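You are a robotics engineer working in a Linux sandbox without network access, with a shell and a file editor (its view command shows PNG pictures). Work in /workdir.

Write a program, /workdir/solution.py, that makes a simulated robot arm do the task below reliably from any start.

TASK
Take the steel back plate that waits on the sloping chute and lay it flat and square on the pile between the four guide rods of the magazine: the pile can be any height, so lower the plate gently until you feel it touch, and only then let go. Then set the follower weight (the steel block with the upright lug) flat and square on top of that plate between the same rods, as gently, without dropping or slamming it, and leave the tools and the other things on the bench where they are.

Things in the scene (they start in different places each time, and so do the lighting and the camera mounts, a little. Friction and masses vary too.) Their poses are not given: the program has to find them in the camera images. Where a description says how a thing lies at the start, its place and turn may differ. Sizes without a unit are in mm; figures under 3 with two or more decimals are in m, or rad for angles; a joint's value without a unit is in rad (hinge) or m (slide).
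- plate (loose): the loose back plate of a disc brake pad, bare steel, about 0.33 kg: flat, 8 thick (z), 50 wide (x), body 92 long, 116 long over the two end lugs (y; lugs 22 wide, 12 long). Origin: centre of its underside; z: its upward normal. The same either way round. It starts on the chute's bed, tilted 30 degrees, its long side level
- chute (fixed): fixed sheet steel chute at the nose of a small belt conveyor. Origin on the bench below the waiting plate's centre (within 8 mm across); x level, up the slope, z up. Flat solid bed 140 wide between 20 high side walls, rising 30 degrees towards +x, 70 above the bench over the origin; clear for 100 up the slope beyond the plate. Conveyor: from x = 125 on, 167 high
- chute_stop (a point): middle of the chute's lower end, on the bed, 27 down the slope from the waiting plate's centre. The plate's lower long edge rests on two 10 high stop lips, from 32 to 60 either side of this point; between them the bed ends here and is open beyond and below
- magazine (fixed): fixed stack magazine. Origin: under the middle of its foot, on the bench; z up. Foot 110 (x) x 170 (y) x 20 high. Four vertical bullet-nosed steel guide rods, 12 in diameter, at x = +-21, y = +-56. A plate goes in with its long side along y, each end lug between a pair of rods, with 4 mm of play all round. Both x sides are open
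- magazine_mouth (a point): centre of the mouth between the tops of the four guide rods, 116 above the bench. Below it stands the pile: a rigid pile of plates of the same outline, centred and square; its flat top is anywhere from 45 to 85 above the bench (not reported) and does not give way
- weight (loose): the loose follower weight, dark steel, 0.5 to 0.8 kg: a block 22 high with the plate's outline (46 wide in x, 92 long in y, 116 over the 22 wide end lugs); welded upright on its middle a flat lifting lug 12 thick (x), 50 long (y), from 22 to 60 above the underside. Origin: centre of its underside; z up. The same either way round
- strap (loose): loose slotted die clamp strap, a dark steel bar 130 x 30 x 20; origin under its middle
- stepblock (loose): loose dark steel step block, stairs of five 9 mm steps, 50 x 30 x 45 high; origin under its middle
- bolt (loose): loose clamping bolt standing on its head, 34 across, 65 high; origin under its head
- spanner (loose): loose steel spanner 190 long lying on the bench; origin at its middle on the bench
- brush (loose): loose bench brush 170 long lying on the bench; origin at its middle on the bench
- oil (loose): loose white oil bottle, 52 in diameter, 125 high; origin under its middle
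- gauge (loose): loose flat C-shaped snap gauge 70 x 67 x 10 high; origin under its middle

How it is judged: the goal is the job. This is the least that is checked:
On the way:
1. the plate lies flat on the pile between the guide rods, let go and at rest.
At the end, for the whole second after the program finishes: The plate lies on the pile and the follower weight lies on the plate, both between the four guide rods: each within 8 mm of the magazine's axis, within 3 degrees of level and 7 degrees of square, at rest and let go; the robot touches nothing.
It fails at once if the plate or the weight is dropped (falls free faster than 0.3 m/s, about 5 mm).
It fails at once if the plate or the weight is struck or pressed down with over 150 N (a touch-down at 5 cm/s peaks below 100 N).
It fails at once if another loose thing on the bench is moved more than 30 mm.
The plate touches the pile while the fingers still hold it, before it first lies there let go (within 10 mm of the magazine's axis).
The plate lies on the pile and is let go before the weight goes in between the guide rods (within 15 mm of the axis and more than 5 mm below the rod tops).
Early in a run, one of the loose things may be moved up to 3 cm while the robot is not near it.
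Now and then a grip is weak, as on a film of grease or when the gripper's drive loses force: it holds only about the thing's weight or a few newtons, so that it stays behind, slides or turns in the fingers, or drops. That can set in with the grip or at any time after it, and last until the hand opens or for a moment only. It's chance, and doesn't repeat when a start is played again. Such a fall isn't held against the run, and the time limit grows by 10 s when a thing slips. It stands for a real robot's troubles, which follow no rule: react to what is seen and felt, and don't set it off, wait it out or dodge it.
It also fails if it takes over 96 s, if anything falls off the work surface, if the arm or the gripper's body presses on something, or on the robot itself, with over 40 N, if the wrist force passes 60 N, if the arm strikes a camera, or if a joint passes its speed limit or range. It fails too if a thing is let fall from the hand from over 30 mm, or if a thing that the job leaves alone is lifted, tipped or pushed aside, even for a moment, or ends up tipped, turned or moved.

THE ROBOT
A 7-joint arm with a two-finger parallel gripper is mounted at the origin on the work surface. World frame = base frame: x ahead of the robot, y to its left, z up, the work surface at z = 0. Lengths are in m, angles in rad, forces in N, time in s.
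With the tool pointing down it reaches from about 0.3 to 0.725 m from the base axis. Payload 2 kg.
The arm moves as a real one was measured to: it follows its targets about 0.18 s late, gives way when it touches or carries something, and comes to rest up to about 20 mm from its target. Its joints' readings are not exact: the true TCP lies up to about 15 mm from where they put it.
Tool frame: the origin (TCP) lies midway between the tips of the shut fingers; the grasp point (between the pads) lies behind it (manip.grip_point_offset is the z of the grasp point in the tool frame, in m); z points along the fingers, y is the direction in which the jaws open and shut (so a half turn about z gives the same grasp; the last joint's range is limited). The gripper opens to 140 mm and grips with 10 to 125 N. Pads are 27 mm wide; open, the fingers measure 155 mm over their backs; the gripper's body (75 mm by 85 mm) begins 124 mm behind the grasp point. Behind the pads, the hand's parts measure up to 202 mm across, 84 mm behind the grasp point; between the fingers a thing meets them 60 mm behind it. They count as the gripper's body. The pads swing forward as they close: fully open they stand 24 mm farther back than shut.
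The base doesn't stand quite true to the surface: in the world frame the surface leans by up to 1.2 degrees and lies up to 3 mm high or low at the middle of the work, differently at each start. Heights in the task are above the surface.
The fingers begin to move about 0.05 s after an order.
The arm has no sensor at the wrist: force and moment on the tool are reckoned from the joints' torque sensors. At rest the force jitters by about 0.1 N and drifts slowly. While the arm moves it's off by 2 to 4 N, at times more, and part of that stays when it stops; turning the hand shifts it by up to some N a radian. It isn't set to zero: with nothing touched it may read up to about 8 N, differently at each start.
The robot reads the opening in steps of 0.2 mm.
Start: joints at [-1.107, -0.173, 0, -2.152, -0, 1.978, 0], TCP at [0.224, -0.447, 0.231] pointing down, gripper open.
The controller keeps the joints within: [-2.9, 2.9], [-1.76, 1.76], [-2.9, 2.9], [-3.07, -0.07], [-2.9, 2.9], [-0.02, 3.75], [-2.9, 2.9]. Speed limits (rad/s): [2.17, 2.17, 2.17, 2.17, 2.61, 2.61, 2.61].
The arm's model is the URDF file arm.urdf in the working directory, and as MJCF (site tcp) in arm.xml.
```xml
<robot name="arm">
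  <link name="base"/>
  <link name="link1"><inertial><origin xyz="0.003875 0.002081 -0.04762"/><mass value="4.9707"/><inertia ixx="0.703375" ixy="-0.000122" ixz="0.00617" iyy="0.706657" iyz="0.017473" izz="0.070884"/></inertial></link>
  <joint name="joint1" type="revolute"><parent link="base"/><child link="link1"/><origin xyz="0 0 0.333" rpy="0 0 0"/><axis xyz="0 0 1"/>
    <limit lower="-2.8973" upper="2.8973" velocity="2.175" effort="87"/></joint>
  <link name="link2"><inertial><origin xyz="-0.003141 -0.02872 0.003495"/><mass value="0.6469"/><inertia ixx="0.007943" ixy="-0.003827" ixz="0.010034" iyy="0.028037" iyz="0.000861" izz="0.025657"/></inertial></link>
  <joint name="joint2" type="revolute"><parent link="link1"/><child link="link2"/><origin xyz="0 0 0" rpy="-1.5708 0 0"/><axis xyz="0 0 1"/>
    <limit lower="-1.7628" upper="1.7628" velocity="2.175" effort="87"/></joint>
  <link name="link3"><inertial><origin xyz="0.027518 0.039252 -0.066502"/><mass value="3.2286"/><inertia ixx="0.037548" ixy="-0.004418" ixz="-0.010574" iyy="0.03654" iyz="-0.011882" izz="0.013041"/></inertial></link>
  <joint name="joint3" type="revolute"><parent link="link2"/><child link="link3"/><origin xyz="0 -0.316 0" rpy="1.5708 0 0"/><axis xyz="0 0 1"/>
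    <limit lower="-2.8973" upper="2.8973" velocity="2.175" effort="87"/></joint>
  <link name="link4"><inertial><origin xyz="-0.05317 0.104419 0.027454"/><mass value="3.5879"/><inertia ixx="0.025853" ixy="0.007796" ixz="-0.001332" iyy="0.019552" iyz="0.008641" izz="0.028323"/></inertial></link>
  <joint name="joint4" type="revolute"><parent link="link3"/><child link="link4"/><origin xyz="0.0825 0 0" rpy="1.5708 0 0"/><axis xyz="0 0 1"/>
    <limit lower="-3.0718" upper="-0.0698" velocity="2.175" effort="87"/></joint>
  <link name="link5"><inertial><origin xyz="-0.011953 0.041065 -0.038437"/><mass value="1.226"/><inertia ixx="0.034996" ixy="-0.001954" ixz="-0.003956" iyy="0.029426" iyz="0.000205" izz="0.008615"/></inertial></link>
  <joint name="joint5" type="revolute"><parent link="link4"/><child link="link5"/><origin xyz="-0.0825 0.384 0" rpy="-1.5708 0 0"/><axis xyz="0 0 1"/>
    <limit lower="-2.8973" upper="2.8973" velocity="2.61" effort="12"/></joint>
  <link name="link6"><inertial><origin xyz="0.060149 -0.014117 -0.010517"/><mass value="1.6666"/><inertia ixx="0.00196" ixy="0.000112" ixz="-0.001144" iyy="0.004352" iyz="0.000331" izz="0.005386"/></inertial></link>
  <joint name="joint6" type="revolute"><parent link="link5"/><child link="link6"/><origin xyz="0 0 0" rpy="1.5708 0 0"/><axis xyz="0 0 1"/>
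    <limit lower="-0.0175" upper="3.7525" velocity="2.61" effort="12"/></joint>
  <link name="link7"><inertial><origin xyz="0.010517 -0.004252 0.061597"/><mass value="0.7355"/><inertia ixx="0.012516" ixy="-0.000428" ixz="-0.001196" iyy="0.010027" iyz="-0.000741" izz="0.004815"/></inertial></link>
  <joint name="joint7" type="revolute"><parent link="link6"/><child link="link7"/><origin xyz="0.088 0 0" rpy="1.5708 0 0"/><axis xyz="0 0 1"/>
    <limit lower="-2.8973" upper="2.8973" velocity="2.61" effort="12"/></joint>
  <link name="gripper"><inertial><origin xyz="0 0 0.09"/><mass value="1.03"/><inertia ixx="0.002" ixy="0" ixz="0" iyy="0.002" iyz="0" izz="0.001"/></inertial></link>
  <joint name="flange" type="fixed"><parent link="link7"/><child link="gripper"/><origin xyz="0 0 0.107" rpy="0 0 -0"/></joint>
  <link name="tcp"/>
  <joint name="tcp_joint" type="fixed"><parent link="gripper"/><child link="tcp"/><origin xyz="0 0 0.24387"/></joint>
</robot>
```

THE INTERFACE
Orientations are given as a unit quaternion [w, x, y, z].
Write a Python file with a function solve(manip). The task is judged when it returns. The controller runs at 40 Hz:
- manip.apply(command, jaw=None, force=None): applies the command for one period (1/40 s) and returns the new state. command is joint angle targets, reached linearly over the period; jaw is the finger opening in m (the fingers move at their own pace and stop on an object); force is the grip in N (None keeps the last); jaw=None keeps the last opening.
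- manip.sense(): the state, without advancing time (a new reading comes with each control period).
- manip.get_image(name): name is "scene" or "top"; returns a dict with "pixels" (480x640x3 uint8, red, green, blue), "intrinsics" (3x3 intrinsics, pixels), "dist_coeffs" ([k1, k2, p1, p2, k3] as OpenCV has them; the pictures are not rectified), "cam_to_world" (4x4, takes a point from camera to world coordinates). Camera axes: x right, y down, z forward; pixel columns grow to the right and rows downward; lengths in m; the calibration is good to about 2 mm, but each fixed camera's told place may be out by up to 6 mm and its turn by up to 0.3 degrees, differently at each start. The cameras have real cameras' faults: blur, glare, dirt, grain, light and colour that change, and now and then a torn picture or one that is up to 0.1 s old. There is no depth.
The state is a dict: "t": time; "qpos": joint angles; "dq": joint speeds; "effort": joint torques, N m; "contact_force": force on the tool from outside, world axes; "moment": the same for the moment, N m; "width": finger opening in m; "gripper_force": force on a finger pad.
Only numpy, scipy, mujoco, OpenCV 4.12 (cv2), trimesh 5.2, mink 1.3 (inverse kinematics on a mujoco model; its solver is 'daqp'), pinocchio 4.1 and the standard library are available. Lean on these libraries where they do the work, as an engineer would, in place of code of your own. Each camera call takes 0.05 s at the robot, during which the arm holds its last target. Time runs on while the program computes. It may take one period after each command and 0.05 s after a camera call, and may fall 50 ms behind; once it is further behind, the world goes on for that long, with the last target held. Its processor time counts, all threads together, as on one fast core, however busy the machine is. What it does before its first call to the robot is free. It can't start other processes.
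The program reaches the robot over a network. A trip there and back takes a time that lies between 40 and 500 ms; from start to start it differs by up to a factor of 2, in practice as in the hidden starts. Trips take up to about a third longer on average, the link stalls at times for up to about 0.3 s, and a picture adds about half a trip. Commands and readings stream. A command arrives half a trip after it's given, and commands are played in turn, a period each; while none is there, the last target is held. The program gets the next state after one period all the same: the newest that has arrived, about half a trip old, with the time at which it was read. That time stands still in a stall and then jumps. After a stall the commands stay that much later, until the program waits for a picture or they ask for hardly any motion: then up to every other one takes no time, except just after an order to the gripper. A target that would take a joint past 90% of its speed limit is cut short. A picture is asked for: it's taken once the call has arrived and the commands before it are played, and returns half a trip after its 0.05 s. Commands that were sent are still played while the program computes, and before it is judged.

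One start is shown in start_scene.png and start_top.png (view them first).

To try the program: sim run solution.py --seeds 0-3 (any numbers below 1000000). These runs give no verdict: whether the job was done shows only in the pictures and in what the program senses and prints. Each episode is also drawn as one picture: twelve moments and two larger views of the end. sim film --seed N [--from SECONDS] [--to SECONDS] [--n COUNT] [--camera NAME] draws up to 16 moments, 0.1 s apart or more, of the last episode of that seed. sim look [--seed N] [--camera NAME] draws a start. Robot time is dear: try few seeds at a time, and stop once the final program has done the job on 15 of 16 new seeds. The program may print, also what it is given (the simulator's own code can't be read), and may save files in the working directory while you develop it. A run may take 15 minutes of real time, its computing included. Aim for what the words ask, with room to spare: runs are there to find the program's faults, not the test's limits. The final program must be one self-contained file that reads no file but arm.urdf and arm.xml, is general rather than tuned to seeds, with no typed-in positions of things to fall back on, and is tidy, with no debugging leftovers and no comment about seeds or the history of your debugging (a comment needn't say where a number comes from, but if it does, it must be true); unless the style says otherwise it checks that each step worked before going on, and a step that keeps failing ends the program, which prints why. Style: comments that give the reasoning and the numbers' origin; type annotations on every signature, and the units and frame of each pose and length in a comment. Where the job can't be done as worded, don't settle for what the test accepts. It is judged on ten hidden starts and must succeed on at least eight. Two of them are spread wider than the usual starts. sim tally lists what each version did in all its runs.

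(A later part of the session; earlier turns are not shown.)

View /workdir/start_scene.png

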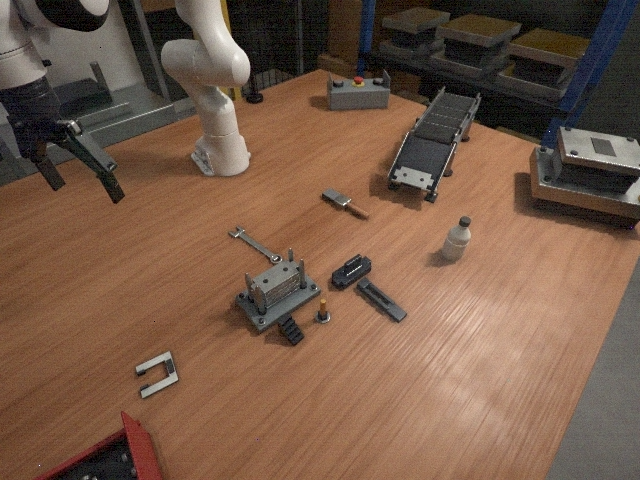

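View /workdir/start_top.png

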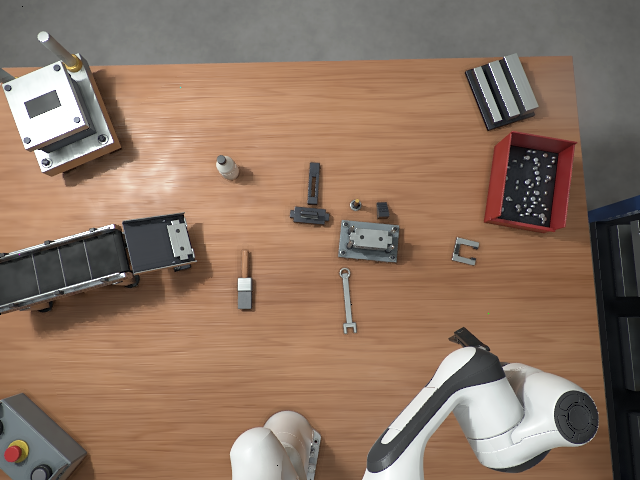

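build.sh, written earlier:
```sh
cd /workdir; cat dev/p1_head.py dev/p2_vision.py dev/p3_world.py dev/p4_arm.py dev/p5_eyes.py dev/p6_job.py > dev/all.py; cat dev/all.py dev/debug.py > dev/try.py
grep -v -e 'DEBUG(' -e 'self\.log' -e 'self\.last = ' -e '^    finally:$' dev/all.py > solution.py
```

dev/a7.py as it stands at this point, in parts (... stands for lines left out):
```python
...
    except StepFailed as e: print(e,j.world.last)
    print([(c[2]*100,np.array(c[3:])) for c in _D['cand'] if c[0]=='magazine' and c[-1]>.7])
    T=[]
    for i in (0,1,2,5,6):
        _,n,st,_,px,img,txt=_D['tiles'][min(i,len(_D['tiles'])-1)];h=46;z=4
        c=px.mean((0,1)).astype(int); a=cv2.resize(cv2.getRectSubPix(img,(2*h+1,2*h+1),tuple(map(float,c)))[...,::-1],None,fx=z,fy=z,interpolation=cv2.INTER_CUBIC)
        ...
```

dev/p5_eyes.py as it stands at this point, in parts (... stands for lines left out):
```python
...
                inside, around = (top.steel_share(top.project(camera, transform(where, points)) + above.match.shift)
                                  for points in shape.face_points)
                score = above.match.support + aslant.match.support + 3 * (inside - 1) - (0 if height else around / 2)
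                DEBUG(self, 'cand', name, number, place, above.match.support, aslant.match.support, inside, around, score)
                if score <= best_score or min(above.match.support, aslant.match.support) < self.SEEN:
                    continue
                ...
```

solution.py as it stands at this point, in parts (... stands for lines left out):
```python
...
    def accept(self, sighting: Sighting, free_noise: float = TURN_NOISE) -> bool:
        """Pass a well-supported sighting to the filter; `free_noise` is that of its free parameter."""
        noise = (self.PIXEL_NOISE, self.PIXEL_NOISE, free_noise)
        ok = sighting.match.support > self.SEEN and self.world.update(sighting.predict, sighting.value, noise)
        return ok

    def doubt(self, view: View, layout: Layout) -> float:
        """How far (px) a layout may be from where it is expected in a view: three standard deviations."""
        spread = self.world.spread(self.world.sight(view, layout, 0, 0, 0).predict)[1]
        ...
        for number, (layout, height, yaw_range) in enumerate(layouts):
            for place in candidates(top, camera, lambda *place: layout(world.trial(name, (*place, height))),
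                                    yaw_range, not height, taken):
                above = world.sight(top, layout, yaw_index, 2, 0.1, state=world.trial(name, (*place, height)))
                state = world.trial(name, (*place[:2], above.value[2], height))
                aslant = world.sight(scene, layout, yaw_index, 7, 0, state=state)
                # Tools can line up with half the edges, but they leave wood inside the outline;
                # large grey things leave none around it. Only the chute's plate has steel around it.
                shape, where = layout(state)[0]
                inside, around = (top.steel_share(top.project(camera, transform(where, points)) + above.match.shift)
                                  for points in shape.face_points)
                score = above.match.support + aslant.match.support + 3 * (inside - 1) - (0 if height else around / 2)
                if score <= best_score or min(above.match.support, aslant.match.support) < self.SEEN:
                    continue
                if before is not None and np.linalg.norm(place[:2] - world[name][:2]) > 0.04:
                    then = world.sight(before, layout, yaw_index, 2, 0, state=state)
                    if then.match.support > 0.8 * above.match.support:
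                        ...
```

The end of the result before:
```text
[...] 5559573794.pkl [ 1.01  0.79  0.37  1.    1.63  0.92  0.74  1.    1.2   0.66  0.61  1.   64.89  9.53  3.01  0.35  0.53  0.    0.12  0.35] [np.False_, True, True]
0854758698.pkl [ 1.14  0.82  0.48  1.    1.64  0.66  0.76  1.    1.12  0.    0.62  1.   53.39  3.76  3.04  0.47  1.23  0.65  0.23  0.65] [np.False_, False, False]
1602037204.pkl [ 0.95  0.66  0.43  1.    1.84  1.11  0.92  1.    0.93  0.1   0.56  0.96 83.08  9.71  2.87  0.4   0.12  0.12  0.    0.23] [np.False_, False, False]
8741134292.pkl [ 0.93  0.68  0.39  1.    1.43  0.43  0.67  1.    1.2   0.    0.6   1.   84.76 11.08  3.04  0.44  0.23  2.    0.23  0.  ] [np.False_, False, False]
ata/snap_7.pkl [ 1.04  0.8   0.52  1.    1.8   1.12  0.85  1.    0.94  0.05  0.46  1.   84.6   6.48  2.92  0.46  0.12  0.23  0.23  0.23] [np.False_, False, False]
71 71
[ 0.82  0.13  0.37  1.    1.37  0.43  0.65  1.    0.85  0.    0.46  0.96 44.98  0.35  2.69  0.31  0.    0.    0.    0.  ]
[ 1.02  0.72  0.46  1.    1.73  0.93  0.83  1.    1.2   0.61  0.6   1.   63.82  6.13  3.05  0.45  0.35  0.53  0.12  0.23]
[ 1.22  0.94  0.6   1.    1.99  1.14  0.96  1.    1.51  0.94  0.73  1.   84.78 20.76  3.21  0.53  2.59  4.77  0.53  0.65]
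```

```bash
cd /workdir; sed -i 's/for i in (0,1,2,5,6)/for i in (2,3,4,5,6)/' dev/a7.py; python dev/a7.py 4923916558 8741134292 1437617390 1602037204 | cut -c1-150
```

View /tmp/a.png

```text
4923916558
0.0 top plate 1.06 [0.88 0.53] 0.006 
0.0 scene plate 1.08 [ 4.35 -0.88] 0.016 
0.0 top weight 0.63 [1.35 1.88] 0.000 
0.0 scene weight 0.58 [ 1.53 -1.88] 0.011 
0.0 top mag 0.61 [-2.94 -0.65] 0.000 
0.0 scene mag 0.40 [ 0.35 -4.77] 0.005 
0.0 scene pile 0.95 [-0.23 -0.11] 0.014 
0.0 top pile 0.84 [-0.12 -0.12] 0.000 
0.0 top pile 0.84 [-0.23  0.12] 0.000 inmag
0.0 scene pile 0.95 [-0.12  1.  ] 0.005 inmag
0.0 inmag mm [ 0.12 -0.24  2.37  1.1 ]
[(array([ 59.03, -32.78,   0.  ]), array([0.61, 0.38, 1.  , 0.06, 0.95]))]
8741134292
0.0 top plate 0.84 [ 0.12 -0.23] -0.006 
0.0 scene plate 0.85 [ 2.88 -0.23] -0.028 
0.0 top weight 0.60 [-1.47  1.  ] 0.000 
0.0 scene weight 0.65 [ 0.23 -1.  ] -0.006 
0.0 top mag 0.58 [-2.47  0.  ] 0.004 
0.0 scene mag 0.44 [ 0.23 -2.  ] -0.010 
0.0 scene pile 0.83 [ 0.35 -0.59] 0.018 
0.0 top pile 0.71 [-0.23  0.  ] 0.006 
0.0 top pile 0.71 [-0.35  0.23] 0.006 inmag
0.0 scene pile 0.82 [0.35 1.23] -0.011 inmag
0.0 inmag mm [0.19 0.34 0.35 0.1 ]
[(array([ 55.23, -31.95,   0.  ]), array([0.58, 0.39, 1.  , 0.07, 0.93]))]
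1437617390
0.0 top plate 1.00 [ 0.35 -0.77] -0.006 
0.0 scene plate 0.97 [-0.89  3.23] -0.019 
0.0 top weight 0.49 [1.   0.12] 0.000 
0.0 scene weight 0.61 [-0.58  0.42] 0.017 
0.0 top mag 0.58 [1.   0.12] 0.000 
0.0 scene mag 0.37 [ 0.77 -0.24] 0.003 
0.0 scene pile 0.79 [-0.12 -0.59] 0.015 
0.0 top pile 0.78 [-0.35  0.12] 0.006 
0.0 top pile 0.78 [-0.47  0.23] 0.006 inmag
0.0 scene pile 0.83 [0.   1.35] 0.000 inmag
0.0 inmag mm [ 0.02  0.21  5.11 -0.17]
[(array([ 54.91, -30.94,  13.96]), array([0.58, 0.37, 1.  , 0.26, 0.82]))]
1602037204
0.0 top plate 0.99 [0.23 0.47] 0.024 
0.0 scene plate 0.99 [-1.65 -1.88] -0.025 
0.0 top weight 0.56 [-0.58  0.82] -0.003 
0.0 scene weight 0.63 [-1.58  2.35] -0.011 
0.0 top mag 0.60 [1.23 0.47] 0.000 
0.0 scene mag 0.43 [-0.12 -0.12] -0.007 
0.0 scene pile 0.40 [0.12 0.82] 0.021 
0.0 top pile 0.93 [ 0.   -0.23] 0.007 
0.0 top pile 0.93 [0.12 0.12] 0.006 inmag
0.0 scene pile 0.42 [0.   1.23] -0.019 inmag
0.0 inmag mm [ 0.3  -0.23 -3.35  0.05]
[(array([ 61.52,  -1.4 , 307.18]), array([0.59, 0.43, 1.  , 0.14, 0.95]))]
```

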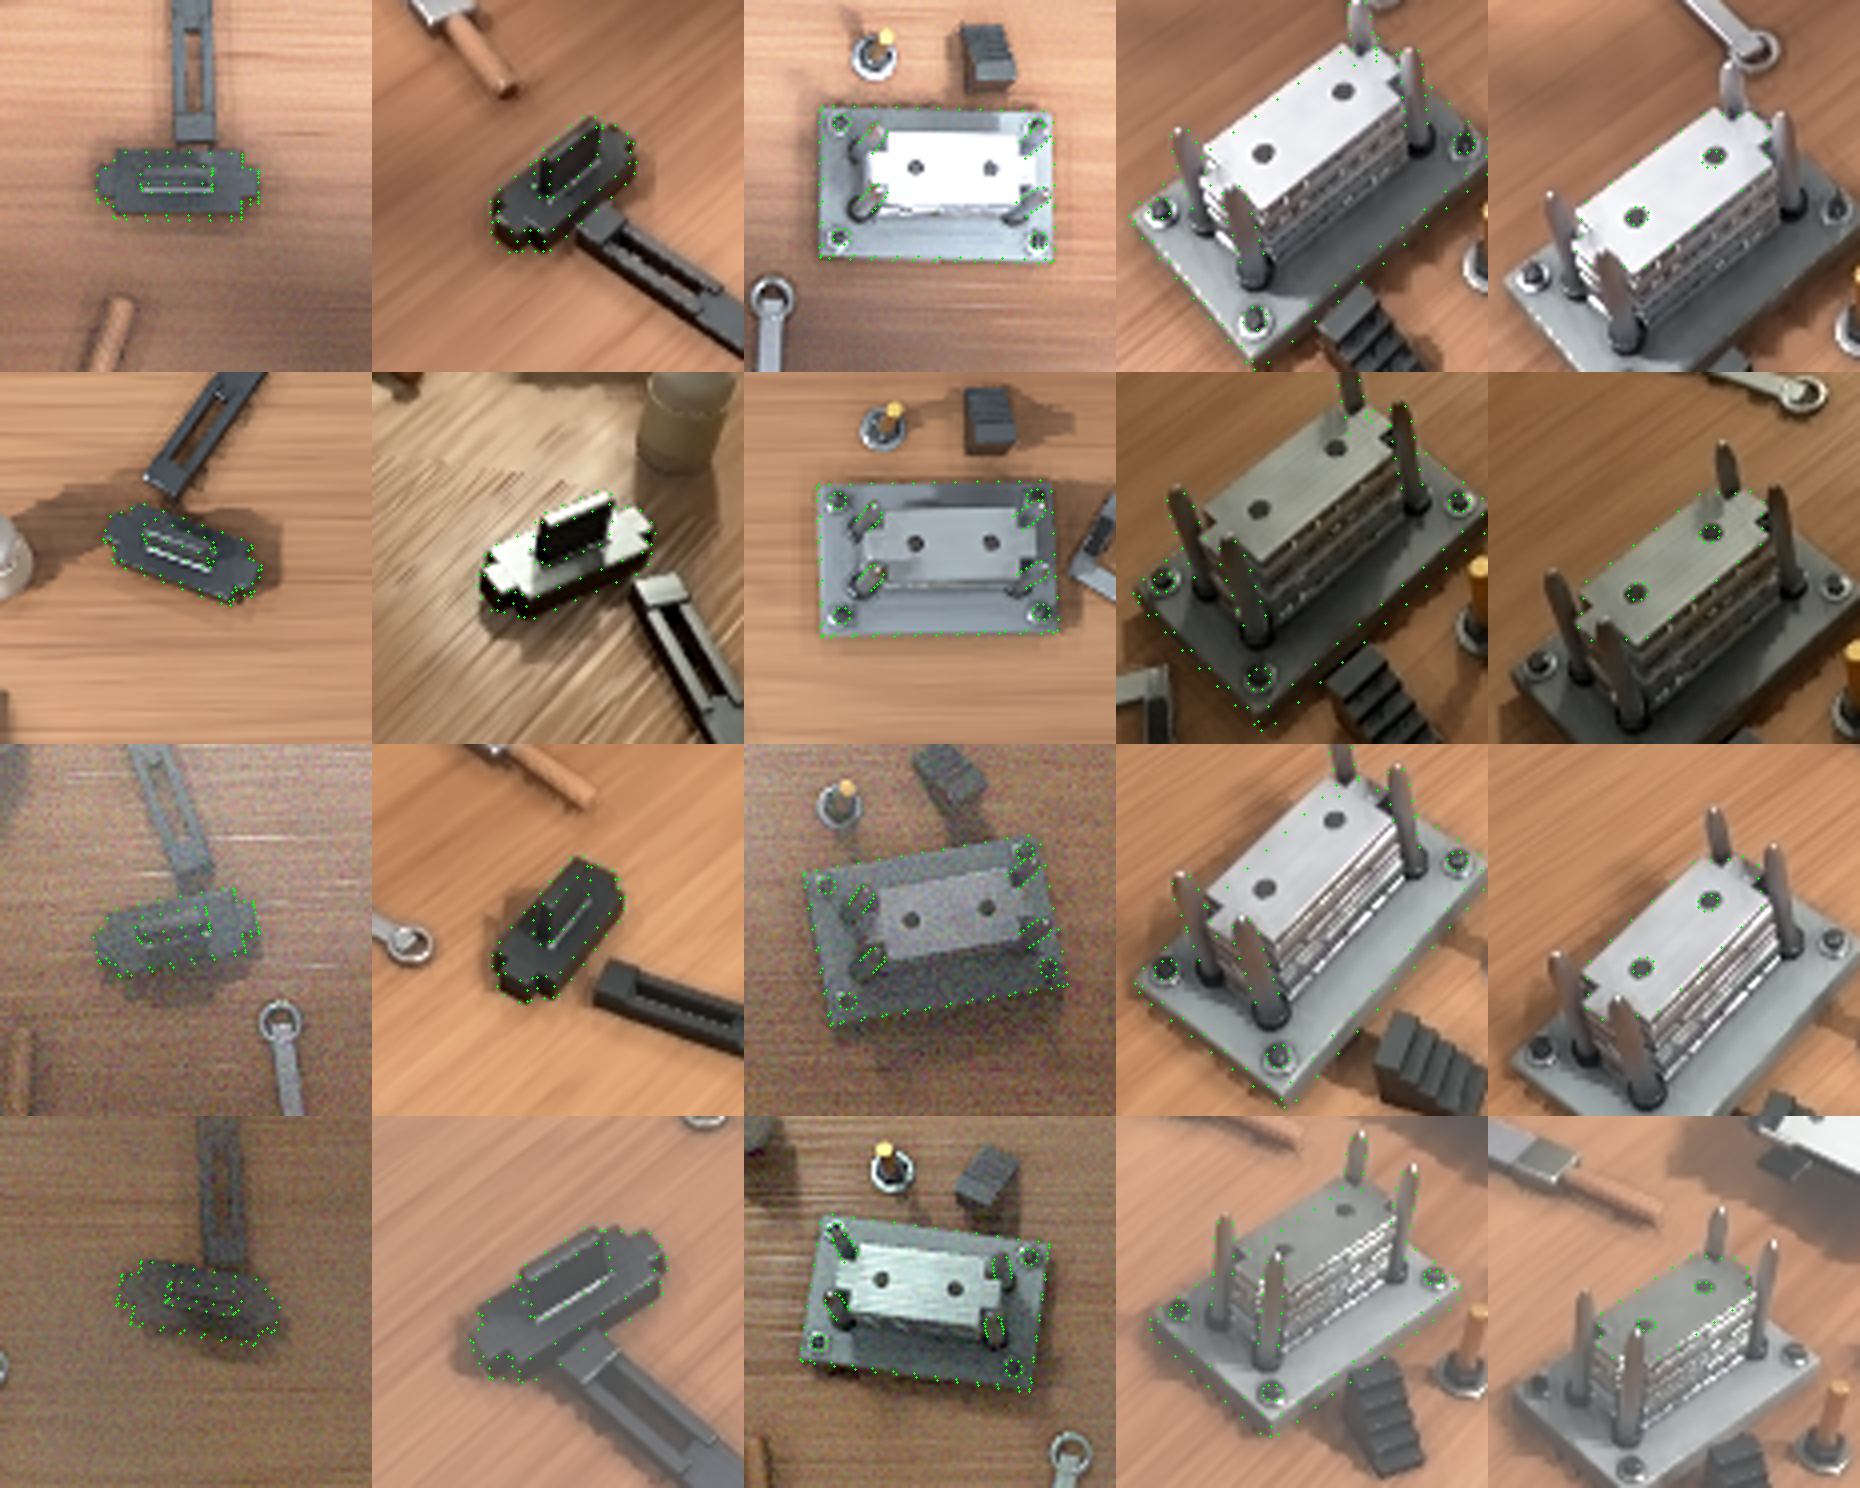

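```bash
cd /workdir; python - <<'E'
def sub(s,a,b):
    assert a in s,a
    return s.replace(a,b)
s=open('dev/p5_eyes.py').read()
s=sub(s,'''                above = world.sight(top, layout, yaw_index, 2, 0.1, state=world.trial(name, (*place, height)))
                state = world.trial(name, (*place[:2], above.value[2], height))
''','''                state = world.trial(name, (*place, height))
                above = world.sight(top, layout, yaw_index, 4, 0.1, state=state)
                origin = layout(state)[0][1][:3, 3]
                spot = top.point_at(camera, top.project(camera, origin) + above.match.shift, origin[2])[:2]
                state = world.trial(name, (*spot, above.value[2], height))
''')
s=sub(s,"transform(where, points)) + above.match.shift)","transform(where, points)))")
s=sub(s,"np.linalg.norm(place[:2] - world[name][:2])","np.linalg.norm(spot - world[name][:2])")
s=sub(s,"name, number, place, above","name, number, state[INDEX[name]][:3], above")
s=sub(s,'''        ok = sighting.match.support > self.SEEN and self.world.update(sighting.predict, sighting.value, noise)
        DEBUG(self, sighting, ok)
        return ok
''','''        return sighting.match.support > self.SEEN and self.world.update(sighting.predict, sighting.value, noise)
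''')
open('dev/p5_eyes.py','w').write(s)
open('dev/debug.py','a').write('''_ac=Eyes.accept
def _acc(s,g,*a,**k):
    ok=_ac(s,g,*a,**k); DEBUG(s,g,ok); return ok
Eyes.accept=_acc
''')
E
sh dev/build.sh; OMP_NUM_THREADS=1 python dev/off.py | tail -8; awk 'length>120{print FILENAME": "FNR": "length}' solution.py; wc solution.py; sed -n '/^# -* looking/,$p' solution.py
```

```text
1437617390.pkl [ 0.81  0.44  0.37  1.    1.68  0.84  0.82  1.    0.85  0.    0.49  1.   82.27  4.41  3.38  0.37  0.77  0.    0.35  0.12] [np.False_, False, False]
5559573794.pkl [ 1.01  0.78  0.37  1.    1.63  0.93  0.74  1.    1.21  0.69  0.62  1.   64.82  9.38  3.3   0.35  0.65  0.12  0.12  0.35] [np.False_, True, True]
1602037204.pkl [ 0.95  0.67  0.43  1.    1.84  1.11  0.92  1.    0.93  0.11  0.56  0.96 82.91  9.79  3.24  0.4   0.12  0.23  0.    0.12] [np.False_, False, False]
ata/snap_7.pkl [ 1.04  0.75  0.52  1.    1.8   1.12  0.85  1.    0.93  0.04  0.46  1.   84.6   6.56  3.17  0.46  0.23  0.12  0.23  0.23] [np.False_, False, False]
71 71
[ 0.81  0.3   0.37  1.    1.38  0.43  0.64  1.    0.85  0.    0.46  0.96 45.07  0.54  2.81  0.31  0.    0.    0.    0.  ]
[ 1.02  0.72  0.46  1.    1.73  0.93  0.83  1.    1.21  0.64  0.6   1.   63.86  5.76  3.17  0.45  0.35  0.65  0.12  0.23]
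[ 1.22  0.96  0.61  1.    1.98  1.13  0.96  1.    1.52  0.89  0.74  1.   84.81 19.69  3.43  0.53  2.35  4.24  0.47  0.65]
solution.py: 138: 121
solution.py: 427: 131
solution.py: 430: 126
solution.py: 619: 124
solution.py: 980: 123
solution.py: 985: 131
solution.py: 1016: 121
solution.py: 1129: 123
 1339  8891 72343 solution.py
# ---------------------------------------------------------------------------------- looking
@dataclass
class Load:
    """One of the two things to be loaded; lengths in m, in its own frame."""

    name: str
    shape: Shape
    width: float  # between the faces that are gripped
    opening: float  # of the jaws, before and after
    tip_height: float  # of the fingertips above its underside, when held
    height: float
    weight: float  # N
    slope: float = 0.0  # rad, of what it now rests on
    between_rods: bool = False  # whether it is known to have gone into the magazine


class Eyes:
    """Takes pictures and turns them into measurements for the filter."""

    SEEN = 0.3  # edge support; true fits gave from a little over this up to about 1 in sample pictures
    PIXEL_NOISE = 0.45  # px, scatter of the fits in those pictures
    TURN_NOISE = 0.018  # rad, likewise
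    FIXED_SIGMAS = (0.03, 0.03, 0.2)  # m, m, rad: wide enough to leave a placement to the pictures

    def __init__(self, arm: Arm) -> None:
        self.arm, self.world = arm, arm.world

    def look(self, camera: str, shots: int = 1) -> View:
        """A view from a camera; the arm's reading is renewed to go with it."""
        view = View(camera, [self.arm.manip.get_image(camera) for _ in range(shots)])
        self.arm.state = self.arm.manip.sense()
        return view

    def resting(self, load: Load) -> Layout:
        """Layout of a load where it rests."""
        tilt = pose(turn=(0, -load.slope, 0))
        return lambda state: [(load.shape, self.world.place(state, load.name) @ tilt)]

    def held(self, load: Load) -> Layout:
        """Layout of a load in the hand, at the present joint readings."""
        readings = self.arm.joints
        return lambda state: [(load.shape, self.world.tool(state, readings) @ self.world.in_hand(state))]

    def fingers(self) -> Layout:
        """Layout of the fingers, at the present readings."""
        readings, shape = self.arm.joints, fingers_shape(self.arm.state["width"])
        return lambda state: [(shape, self.world.tool(state, readings))]

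    def magazine(self, state: Array) -> Parts:
        """Layout of the magazine."""
        return [(MAGAZINE, self.world.place(state, "magazine"))]

    def pile(self, state: Array) -> Parts:
        """Layout of the pile's top."""
        return [(PILE, self.world.place(state, "magazine") @ pose(UP * state[INDEX["pile"]]))]

    def accept(self, sighting: Sighting, free_noise: float = TURN_NOISE) -> bool:
        """Pass a well-supported sighting to the filter; `free_noise` is that of its free parameter."""
        noise = (self.PIXEL_NOISE, self.PIXEL_NOISE, free_noise)
        return sighting.match.support > self.SEEN and self.world.update(sighting.predict, sighting.value, noise)

    def doubt(self, view: View, layout: Layout) -> float:
        """How far (px) a layout may be from where it is expected in a view: three standard deviations."""
        spread = self.world.spread(self.world.sight(view, layout, 0, 0, 0).predict)[1]
        return float(np.clip(3 * np.sqrt(spread.diagonal()[:2].max()), 2, 12))

    def find(self, name: str, layouts: Sequence[tuple[Layout, float, float]], top: View, scene: View,
             taken: Sequence[tuple[Array, float]] = (), before: View | None = None) -> int:
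        """Search the whole reach for a thing and put it into the filter; return which layout fitted.

        Each layout comes with its height above the bench (m) and its range of yaw (rad). Places
        that are `taken` (world x, y; radius; m) by other things of like outline are passed over.
        With a top view from `before` the thing was lost, so is what lay elsewhere already then.
        """
        world, yaw_index = self.world, INDEX[name][2]
        camera = world.camera(world.state, top)
        best_score, best = 0.5, None  # well under the score of any true fit in the sample pictures
        for number, (layout, height, yaw_range) in enumerate(layouts):
            for place in candidates(top, camera, lambda *place: layout(world.trial(name, (*place, height))),
                                    yaw_range, not height, taken):
                state = world.trial(name, (*place, height))
                above = world.sight(top, layout, yaw_index, 4, 0.1, state=state)
                origin = layout(state)[0][1][:3, 3]
                spot = top.point_at(camera, top.project(camera, origin) + above.match.shift, origin[2])[:2]
                state = world.trial(name, (*spot, above.value[2], height))
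                aslant = world.sight(scene, layout, yaw_index, 7, 0, state=state)
                # Tools can line up with half the edges, but they leave wood inside the outline;
                # large grey things leave none around it. Only the chute's plate has steel around it.
                shape, where = layout(state)[0]
                inside, around = (top.steel_share(top.project(camera, transform(where, points)))
                                  for points in shape.face_points)
                score = above.match.support + aslant.match.support + 3 * (inside - 1) - (0 if height else around / 2)
                if score <= best_score or min(above.match.support, aslant.match.support) < self.SEEN:
                    continue
                if before is not None and np.linalg.norm(spot - world[name][:2]) > 0.04:
                    then = world.sight(before, layout, yaw_index, 2, 0, state=state)
                    if then.match.support > 0.8 * above.match.support:
                        continue
                best_score, best = score, (number, state[INDEX[name]])
        if best is None:
            raise StepFailed(f"the {name} is not to be seen lying flat within reach")
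        world.restart(name, best[1], (*self.FIXED_SIGMAS, 0.001))
        return best[0]

    def measure(self, name: str, layout: Layout, top: View, scene: View) -> None:
        """Measure a thing that was just found, in both views."""
        for view in (top, scene):
            reach = 2 if view is top else self.doubt(view, layout)
            if not self.accept(self.world.sight(view, layout, INDEX[name][2], reach, 0.06)):
                raise StepFailed(f"the cameras disagree on where the {name} is")

    def track(self, view: View, block: str, layout: Layout, wide: tuple[float, float],
              sigmas: Sequence[float], hiders: Parts) -> bool:
        """Measure a known thing in one view; False if it is not seen.

        If it fits clearly better further off, within `wide` (px, rad), it has moved: its block
        of the state is then begun anew with the given standard deviations.
        """
        free = INDEX[block][2]
        near = self.world.sight(view, layout, free, 2, 0.04, hiders)
        far = self.world.sight(view, layout, free, *wide, hiders)
        if far.match.support < near.match.support + 0.08 and self.accept(near):
            return True
        if far.match.support < self.SEEN + 0.08:
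            return False
        self.world.restart(block, self.world[block], sigmas)
        self.accept(far)
        self.world.restart(block, self.world[block], sigmas)
        return self.accept(self.world.sight(view, layout, free, 2, 0.04, hiders))

    def track_resting(self, load: Load, scene: View) -> bool:
        """Check a resting load, which may have been pushed by 3 cm (16 px), in the scene view."""
        hiders = self.fingers()(self.world.state) + self.magazine(self.world.state)
        return self.track(scene, load.name, self.resting(load), (16, 0.3), (*self.FIXED_SIGMAS, 0.001), hiders)

    def track_held(self, load: Load, scene: View) -> bool:
        """Measure how a load sits in the hand, where it may have slid or swung, in the scene view."""
        return self.track(scene, "grip", self.held(load), (12, 0.4), (0.015, 0.015, 0.3), self.fingers()(self.world.state))

    def track_fingers(self, view: View, hiders: Parts = ()) -> bool:
        """Measure the fingers in a view, searching as far as the filter is unsure of them."""
        layout = self.fingers()
        return self.accept(self.world.sight(view, layout, INDEX["joints"][6], self.doubt(view, layout), 0, hiders), free_noise=1.0)

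    def touched_bed(self, load: Load) -> None:
        """Tell the filter that the fingertips are on the plane that a load rests on."""
        resting, fingers = self.resting(load), self.fingers()
        tips = np.array([0, 0, -pad_setback(self.arm.state["width"])])
        self.touched(lambda state: transform(np.linalg.inv(resting(state)[0][1]) @ fingers(state)[0][1], tips)[2:])

    def touched_pile(self, load: Load) -> None:
        """Tell the filter that the held load is on the pile."""
        held = self.held(load)
        self.touched(lambda state: (np.linalg.inv(self.pile(state)[0][1]) @ held(state)[0][1])[2:3, 3])

    def touched(self, gap: Callable[[Array], Array]) -> None:
        """Tell the filter that a gap (m, a function of the state) is closed, unless that is implausible."""
        if abs(gap(self.world.state)[0]) < 0.006:
            self.world.update(gap, np.zeros(1), [0.0008])

    def fit_in_magazine(self, shape: Shape, height: float, views: Sequence[View]) -> tuple[float, float]:
        """Fit a level shape between the rods, near a height (m above the bench), leaving the filter as it is.

        Returns its support in the last view (0 if it does not fit) and its measured height (m).
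        """
        trial = copy.copy(self.world)
        trial.state, trial.covariance = trial.state.copy(), trial.covariance.copy()
        # It may lie anywhere within the rods' play: 4 mm and 4 degrees.
        trial.restart("plate", (*trial["magazine"][:3], height), (0.003, 0.003, 0.04, 0.008))
        hiders = self.fingers()(trial.state) + [(RODS, trial.place(trial.state, "magazine"))]
        for view in views:
            sighting = trial.sight(view, lambda state: [(shape, trial.place(state, "plate"))],
                                   INDEX["plate"][2], 3, 0.07, hiders)
            if not trial.update(sighting.predict, sighting.value, (self.PIXEL_NOISE, self.PIXEL_NOISE, self.TURN_NOISE)):
                return 0.0, height
        return sighting.match.support, trial["plate"][3]

    def lies_in_magazine(self, load: Load, views: Sequence[View]) -> bool:
        """Whether a load is seen lying on the pile; the scene view comes last."""
        pile = self.world["pile"][0]
        if load.shape is PLATE:
            # It looks just like the pile's own top, 8 mm lower, and it takes both views to tell
            # them apart. One view shows only that nothing lies askew.
            support, height = self.fit_in_magazine(PILE, pile + PLATE_THICKNESS / len(views), views)
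            return support > self.SEEN and (len(views) == 1 or height > pile + PLATE_THICKNESS / 2)
        # The weight shares the plates' outline, so it is told by a bare pile not fitting clearly better.
        support, _ = self.fit_in_magazine(load.shape, pile, views)
        return support > max(self.SEEN, self.fit_in_magazine(PILE, pile, views)[0] - 0.08)


# -------------------------------------------------------------------------------------- job
class Job:
    """The steps of the job, each with its check."""

    CLEAR = 0.150  # m above the bench: 25 mm over the oil bottle, the tallest loose thing
    ATTEMPTS = 4
    SOFT_GRIP, FIRM_GRIP = 15.0, 60.0  # N

    def __init__(self, manip: Any, world: World) -> None:
        self.world = world
        self.arm = Arm(manip, world)
        self.eyes = Eyes(self.arm)
        self.lookout = self.arm.reference.copy()  # the start, where the arm hides nothing
        self.first_views: list[View] = []  # top and scene, before anything was touched
        # The plate is taken with 6 of its 8 mm between the pads, so that only it meets the pile;
        # the weight by the top 28 mm of its lug, with the fingertips well above the 20 mm strap.
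        self.plate = Load("plate", PLATE, PLATE_WIDTH, 0.070, 0.002, PLATE_THICKNESS, 3.2, CHUTE_SLOPE)
        self.weight = Load("weight", WEIGHT, LUG_THICKNESS, 0.044, 0.032, LUG_TOP, 6.4)

    def run(self) -> None:
        """Do the whole job."""
        self.first_views = self.retrying("survey the bench", self.survey)
        self.calibrate()
        for load in (self.plate, self.weight):
            self.put_in(load)

    def retrying(self, what: str, step: Callable[[], Any]) -> Any:
        """Run a step that only looks, again with new pictures if it fails."""
        for _ in range(self.ATTEMPTS - 1):
            try:
                return step()
            except StepFailed as failure:
                print(f"Could not {what}: {failure}; looking again.")
        return step()

    def bench_height(self, place: Array) -> float:
        """World z (m) of the bench under a world pose."""
        return self.world.standing(self.world.state, *place[:2, 3], 0, 0)[2, 3]

    def rise_clear(self, hanging: float = 0.0) -> None:
        """Rise until the hand, and what hangs this far (m) below the TCP, clears all that stands."""
        self.arm.rise_to(self.bench_height(self.arm.target) + self.CLEAR + hanging)

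    def nearest(self, tools: Sequence[Array]) -> tuple[int, Array]:
        """Of several equally good world poses of the tool, the easiest to reach, and its readings."""
        options = [(np.abs(readings - self.arm.reference).max() + 0.3 * abs(readings[6]), number, readings)
                   for number, tool in enumerate(tools)
                   if (readings := self.arm.readings_for(tool, far=True)) is not None]
        if not options:
            raise StepFailed("it is out of reach")
        return min(options, key=lambda option: option[0])[1:]

    # ..................................................................... finding things
    def survey(self) -> list[View]:
        """Find the magazine, the pile's height, the plate and the weight; return the views used."""
        world, eyes = self.world, self.eyes
        world.reset()
        top, scene = eyes.look("top", 2), eyes.look("scene", 2)
        eyes.find("magazine", [(eyes.magazine, 0.0, np.pi)], top, scene)
        self.locate(self.plate, [CHUTE_SLOPE], top, scene, None)
        self.locate(self.weight, [0.0], top, scene, self.plate)
        # The magazine has many parallel edges, so it is measured once the cameras' errors are known.
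        eyes.measure("magazine", eyes.magazine, top, scene)
        rods = [(RODS, world.place(world.state, "magazine"))]
        if eyes.accept(world.sight(scene, eyes.pile, INDEX["pile"][0], 0, 0.024, rods), free_noise=1.0):
            eyes.accept(world.sight(top, eyes.pile, INDEX["magazine"][2], 1, 0.03, rods))
        else:
            print("The pile's top is not seen clearly; it will be felt for from its greatest height on.")
            world.restart("pile", [PILE_RANGE[1]], [0.03])
        return [top, scene]

    def locate(self, load: Load, slopes: Sequence[float], top: View, scene: View, other: Load | None) -> None:
        """Find a load on the chute or on the bench, as `slopes` (rad) allows, away from `other`."""
        def on_chute(state: Array) -> Parts:
            """The plate with the chute's walls, which tell up the slope from down."""
            place = self.world.place(state, load.name) @ pose(turn=(0, -CHUTE_SLOPE, 0))
            return [(load.shape, place), (CHUTE, place)]

        def on_bench(state: Array) -> Parts:
            """The load lying level."""
            return [(load.shape, self.world.place(state, load.name))]

        layouts = [(on_chute, CHUTE_HEIGHT, 2 * np.pi) if slope else (on_bench, 0.0, np.pi) for slope in slopes]
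        taken = [(self.world["magazine"][:2], 0.06)] + ([(self.world[other.name][:2], 0.04)] if other else [])
        before = self.first_views[0] if self.first_views else None
        load.slope = slopes[self.eyes.find(load.name, layouts, top, scene, taken, before)]
        self.eyes.measure(load.name, self.eyes.resting(load), top, scene)

    def show_poses(self, bearing: float) -> list[Array]:
        """World poses of the tool near a bearing (rad) that show both cameras the fingers, best first.

        An upright hand hides its fingers from the top camera, so it leans back by 0.75 rad. The
        best poses have the plainest background behind the fingertips.
        """
        rated = []
        for aside, radius, height in itertools.product(np.linspace(-0.2, 0.2, 5), (0.60, 0.64, 0.68), (0.20, 0.24)):
            tool = pose(turn=(0, 0, bearing + aside)) @ pose((radius, 0, height), (0, -0.75, 0)) @ pose(turn=(np.pi, 0, 0))
            tips = transform(tool, np.array([(0, side * self.plate.opening / 2, -0.02) for side in (-1, 1)]))
            clutter = sum(view.edge_strengths(pixel, 12).mean() / np.median(view.edge_strengths(pixel, 80))
                          for view in self.first_views for pixel in view.project(view.told_pose, tips))
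            rated.append((clutter + 5 * abs(aside), tool))
        return [tool for _, tool in sorted(rated, key=lambda entry: entry[0])]

    def calibrate(self) -> None:
        """Learn the errors of the joint readings by showing the fingers near the magazine and the weight."""
        arm, eyes = self.arm, self.eyes
        arm.hold(PERIOD, jaw=self.plate.opening)
        bearings = sorted(np.arctan2(self.world[name][1], self.world[name][0]) for name in ("magazine", "weight"))
        for bearing in np.clip(bearings, -0.55, 0.55):  # further round, the fingers near the picture's edge
            tools = self.show_poses(bearing)[::3]  # every third, so that another try is a different one
            goals = (goal for tool in tools if (goal := arm.readings_for(tool, far=True)) is not None)
            for goal in itertools.islice(goals, self.ATTEMPTS):
                arm.swing(goal)
                arm.settle(tolerance=0.005)
                if all([eyes.track_fingers(eyes.look(camera)) for camera in ("scene", "top")]):
                    break
                print("The fingers were not seen clearly; showing them elsewhere.")
            else:
                raise StepFailed("the fingers are not to be seen in both cameras")

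    # ........................................................................ handling things
    def put_in(self, load: Load) -> None:
        """Bring a load into the magazine, taking it up again if it stays behind or falls."""
        for _ in range(self.ATTEMPTS):
            try:
                self.pick(load)
                self.lay(load)
                break
            except StepFailed as failure:
                if self.arm.held_width is not None:  # opening the hand now would drop it
                    raise StepFailed(f"the {load.name} is still in the hand: {failure}") from failure
                print(f"Trouble with the {load.name}: {failure}; looking for it.")
                self.withdraw(load)
                if self.retrying(f"find the {load.name}", lambda: self.recover(load)):
                    break
        else:
            raise StepFailed(f"the {load.name} was not in the magazine after {self.ATTEMPTS} attempts")
        self.world.state[INDEX["pile"]] += load.height  # the next load lies on this one

    def withdraw(self, load: Load) -> None:
        """Take the empty hand up and out of the cameras' way."""
        self.arm.hold(0.3)
        self.arm.set_jaws(load.opening, self.SOFT_GRIP)
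        self.rise_clear(0.04)
        self.arm.swing(self.lookout, speed=0.45)
        self.arm.hold(0.2)

    def recover(self, load: Load) -> bool:
        """Look for a lost load. True if it lies in the magazine; else it is located for a new pick."""
        top, scene = self.eyes.look("top", 2), self.eyes.look("scene", 2)
        if self.eyes.lies_in_magazine(load, [top, scene]):
            print(f"The {load.name} lies in the magazine.")
            return True
        if load.between_rods:
            raise StepFailed(f"the {load.name} went between the rods but is not seen lying on the pile")
        if load is self.plate:
            self.locate(load, [CHUTE_SLOPE, 0.0], top, scene, self.weight)
        else:
            self.locate(load, [0.0], top, scene, None)
        return False

    def pick(self, load: Load) -> None:
        """Grip a load where it rests and lift it clear."""
        arm, eyes, world = self.arm, self.eyes, self.world
        thin = load is self.plate  # too thin to be gripped by sight: the fingertips feel for its bed

        def tool_at(height: float, flip: Array) -> Array:
            """World pose of the tool with the open fingertips at a height (m) above the load's underside."""
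            # On the chute the hand keeps 1 mm up the slope, so the jaws ease the plate off its stops.
            offset = (0.001 if load.slope else 0.0, 0, height - pad_setback(load.opening))
            return eyes.resting(load)(world.state)[0][1] @ pose(offset) @ JAWS_ACROSS @ flip

        # On the slope the lower finger hangs 22 mm below the TCP.
        hover = 0.115 if load.slope else self.CLEAR
        flips = (np.eye(4), HALF_TURN)
        choice, goal = self.nearest([tool_at(hover, flip) for flip in flips])
        arm.hold(PERIOD, jaw=load.opening, force=self.SOFT_GRIP)
        arm.swing(goal)
        arm.settle(tolerance=0.003)
        scene = eyes.look("scene")
        eyes.track_fingers(scene)
        if not eyes.track_resting(load, scene) and not load.slope:  # on the chute the hand may hide it
            raise StepFailed("it is no longer seen where it was")

        # The pads swing forward as they close.
        open_height = load.tip_height + pad_setback(load.opening) - pad_setback(load.width)
        near = (0.0 if thin else load.height) + 0.028
        if not load.slope:  # a load that was pushed aside is followed above the clutter
            arm.line(tool_at(hover, flips[choice]))
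        arm.line(tool_at(near, flips[choice]))
        arm.settle(tolerance=0.0015, patience=0.8)
        down = arm.target[:3, 2]
        if thin:
            if not arm.feel(down, near + 0.010, lambda gone: 0.025):
                raise StepFailed("the fingertips found nothing where it should rest")
            eyes.touched_bed(load)
            bed, grasp = arm.tool[:3, 3], tool_at(0.0, flips[choice])
            depth = (bed - grasp[:3, 3]) @ down
            arm.line(shifted(grasp, down * (depth - open_height)), speed=0.03)
        else:
            if arm.feel(down, near - open_height, lambda gone: 0.04):
                raise StepFailed("a finger landed on something")
            depth = 0.0
        arm.settle(tolerance=0.0008, patience=1.0)

        width = self.grip(load)
        # Where it sits in the hand: from the pictures along its length, and by touch in depth.
        inside = np.linalg.inv(arm.tool) @ shifted(eyes.resting(load)(world.state)[0][1], down * depth)
        swing = np.arctan2(-inside[0, 2], -inside[2, 2])
        world.restart("grip", (inside[0, 3], inside[2, 3], swing), (0.0025, 0.0007 if thin else 0.0015, 0.012))
        arm.held_width, arm.load = width, load.weight
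        # Straight up, slowly at first: away from the chute's stops and from close neighbours.
        arm.line(shifted(arm.target, UP * 0.012), speed=0.04)
        self.rise_clear(load.tip_height + 0.013 * bool(load.slope))

    def grip(self, load: Load) -> float:
        """Close the jaws on a load, anew if the grip is felt to be weak; return their opening (m)."""
        arm = self.arm
        for attempt in range(self.ATTEMPTS):
            if attempt:
                print(f"The grip on the {load.name} is weak; gripping again.")
                arm.set_jaws(load.opening, self.SOFT_GRIP)
            width = arm.set_jaws(0.0, self.SOFT_GRIP)
            if abs(width - load.width) > 0.003:
                raise StepFailed(f"the jaws closed to {1000 * width:.0f} mm, not {1000 * load.width:.0f}")
            arm.stop_here()
            for force in np.linspace(self.SOFT_GRIP, self.FIRM_GRIP, 12):  # a sudden rise jolts the load
                arm.step(arm.reference, force=float(force))
            arm.hold(0.15)
            if arm.state["gripper_force"] > self.FIRM_GRIP / 3:
                return width
        raise StepFailed("the grip stays weak")

    def lay(self, load: Load) -> None:
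        """Lower the held load between the rods until it is felt to touch, then let go and check."""
        arm, eyes, world = self.arm, self.eyes, self.world

        def tool_at(height: float, flip: Array) -> Array:
            """World pose of the tool that holds the load on the magazine's axis, at a height (m) above the bench."""
            place = world.place(world.state, "magazine") @ pose(UP * height) @ flip
            return place @ np.linalg.inv(world.in_hand(world.state))

        def in_magazine() -> Array:
            """Pose of the held load in the magazine's frame."""
            return np.linalg.inv(world.place(world.state, "magazine")) @ eyes.held(load)(world.state)[0][1]

        flips = (np.eye(4), HALF_TURN)
        # The load is inspected 50 mm beyond the magazine, where the scene camera has no pile behind it.
        away = (world.place(world.state, "magazine")[:3, 3] - self.first_views[1].told_pose[:3, 3]) * (1, 1, 0)
        away *= 0.05 / np.linalg.norm(away)
        choice, goal = self.nearest([shifted(tool_at(self.CLEAR, flip), away) for flip in flips])
        arm.swing(goal, speed=0.25)
        stops: list[float] = []  # m above the bench
        for _ in range(self.ATTEMPTS):
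            arm.settle(tolerance=0.002)
            scene = eyes.look("scene", 2)
            if load is self.plate:  # the dark fingers do not show against the dark weight
                eyes.track_fingers(scene, eyes.held(load)(world.state))
            start = ROD_TOP + 0.018  # room to get going before the rods' noses
            if not eyes.track_held(load, scene):
                print(f"The {load.name} is not seen clearly in the hand; feeling the way from higher up.")
                start = self.CLEAR
            arm.line(tool_at(start, flips[choice]))
            arm.settle(patience=1.0)
            pile = world["pile"][0]
            # At the noses a firmer push lets them steer the load in; the last 8 mm go at half speed.
            try:
                touched = arm.feel(-world.place(world.state, "magazine")[:3, 2], start - PILE_RANGE[0] + 0.010,
                                   speed_at=lambda gone: 0.03 if start - gone > pile + 0.008 else 0.016,
                                   force_at=lambda gone: 8.0 if start - gone > ROD_TOP - 0.015 else 3.5, give=0.008)
            finally:  # also if it slips on the way down
                load.between_rods = in_magazine()[2, 3] < ROD_TOP - 0.015
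            height = in_magazine()[2, 3]
            # A stop well above the pile is a jam, unless it comes twice at one height below the noses.
            repeated = height < ROD_TOP - 0.018 and any(abs(height - stop) < 0.002 for stop in stops)
            if touched and (height < pile + 0.006 or repeated):
                break
            print(f"The {load.name} stopped {1000 * (height - pile):.0f} mm above the pile; lifting it to try again.")
            stops.append(height)
            arm.line(shifted(arm.target, UP * (self.CLEAR - height)), speed=0.06)
            load.between_rods = False
            arm.line(shifted(arm.target, away))
        else:
            raise StepFailed("it does not go down onto the pile")

        if load is self.plate and abs(height - pile) > 0.006:  # touch overrules the pictures
            world.restart("pile", [height], [0.002])
        eyes.touched_pile(load)
        arm.held_width, arm.load = None, 0.0
        arm.hold(0.3)  # the pile takes the weight over before the jaws open
        if arm.set_jaws(load.opening, self.SOFT_GRIP) < load.opening - 0.005:
            raise StepFailed("the jaws did not open")
        arm.stop_here()
        arm.line(shifted(arm.target, UP * (ROD_TOP + 0.075 - height - load.tip_height)))
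        arm.hold(0.2)
        if not eyes.lies_in_magazine(load, [eyes.look("scene", 2)]):
            raise StepFailed("it is not seen lying on the pile")


def solve(manip: Any) -> None:
    """Lay the plate and then the follower weight into the magazine; say why if that fails."""
    job = Job(manip, World(Kinematics()))
    try:
        job.run()
        print("Done: the plate and the weight lie in the magazine.")
    except StepFailed as failure:
        print(f"Stopped: {failure}.")
```

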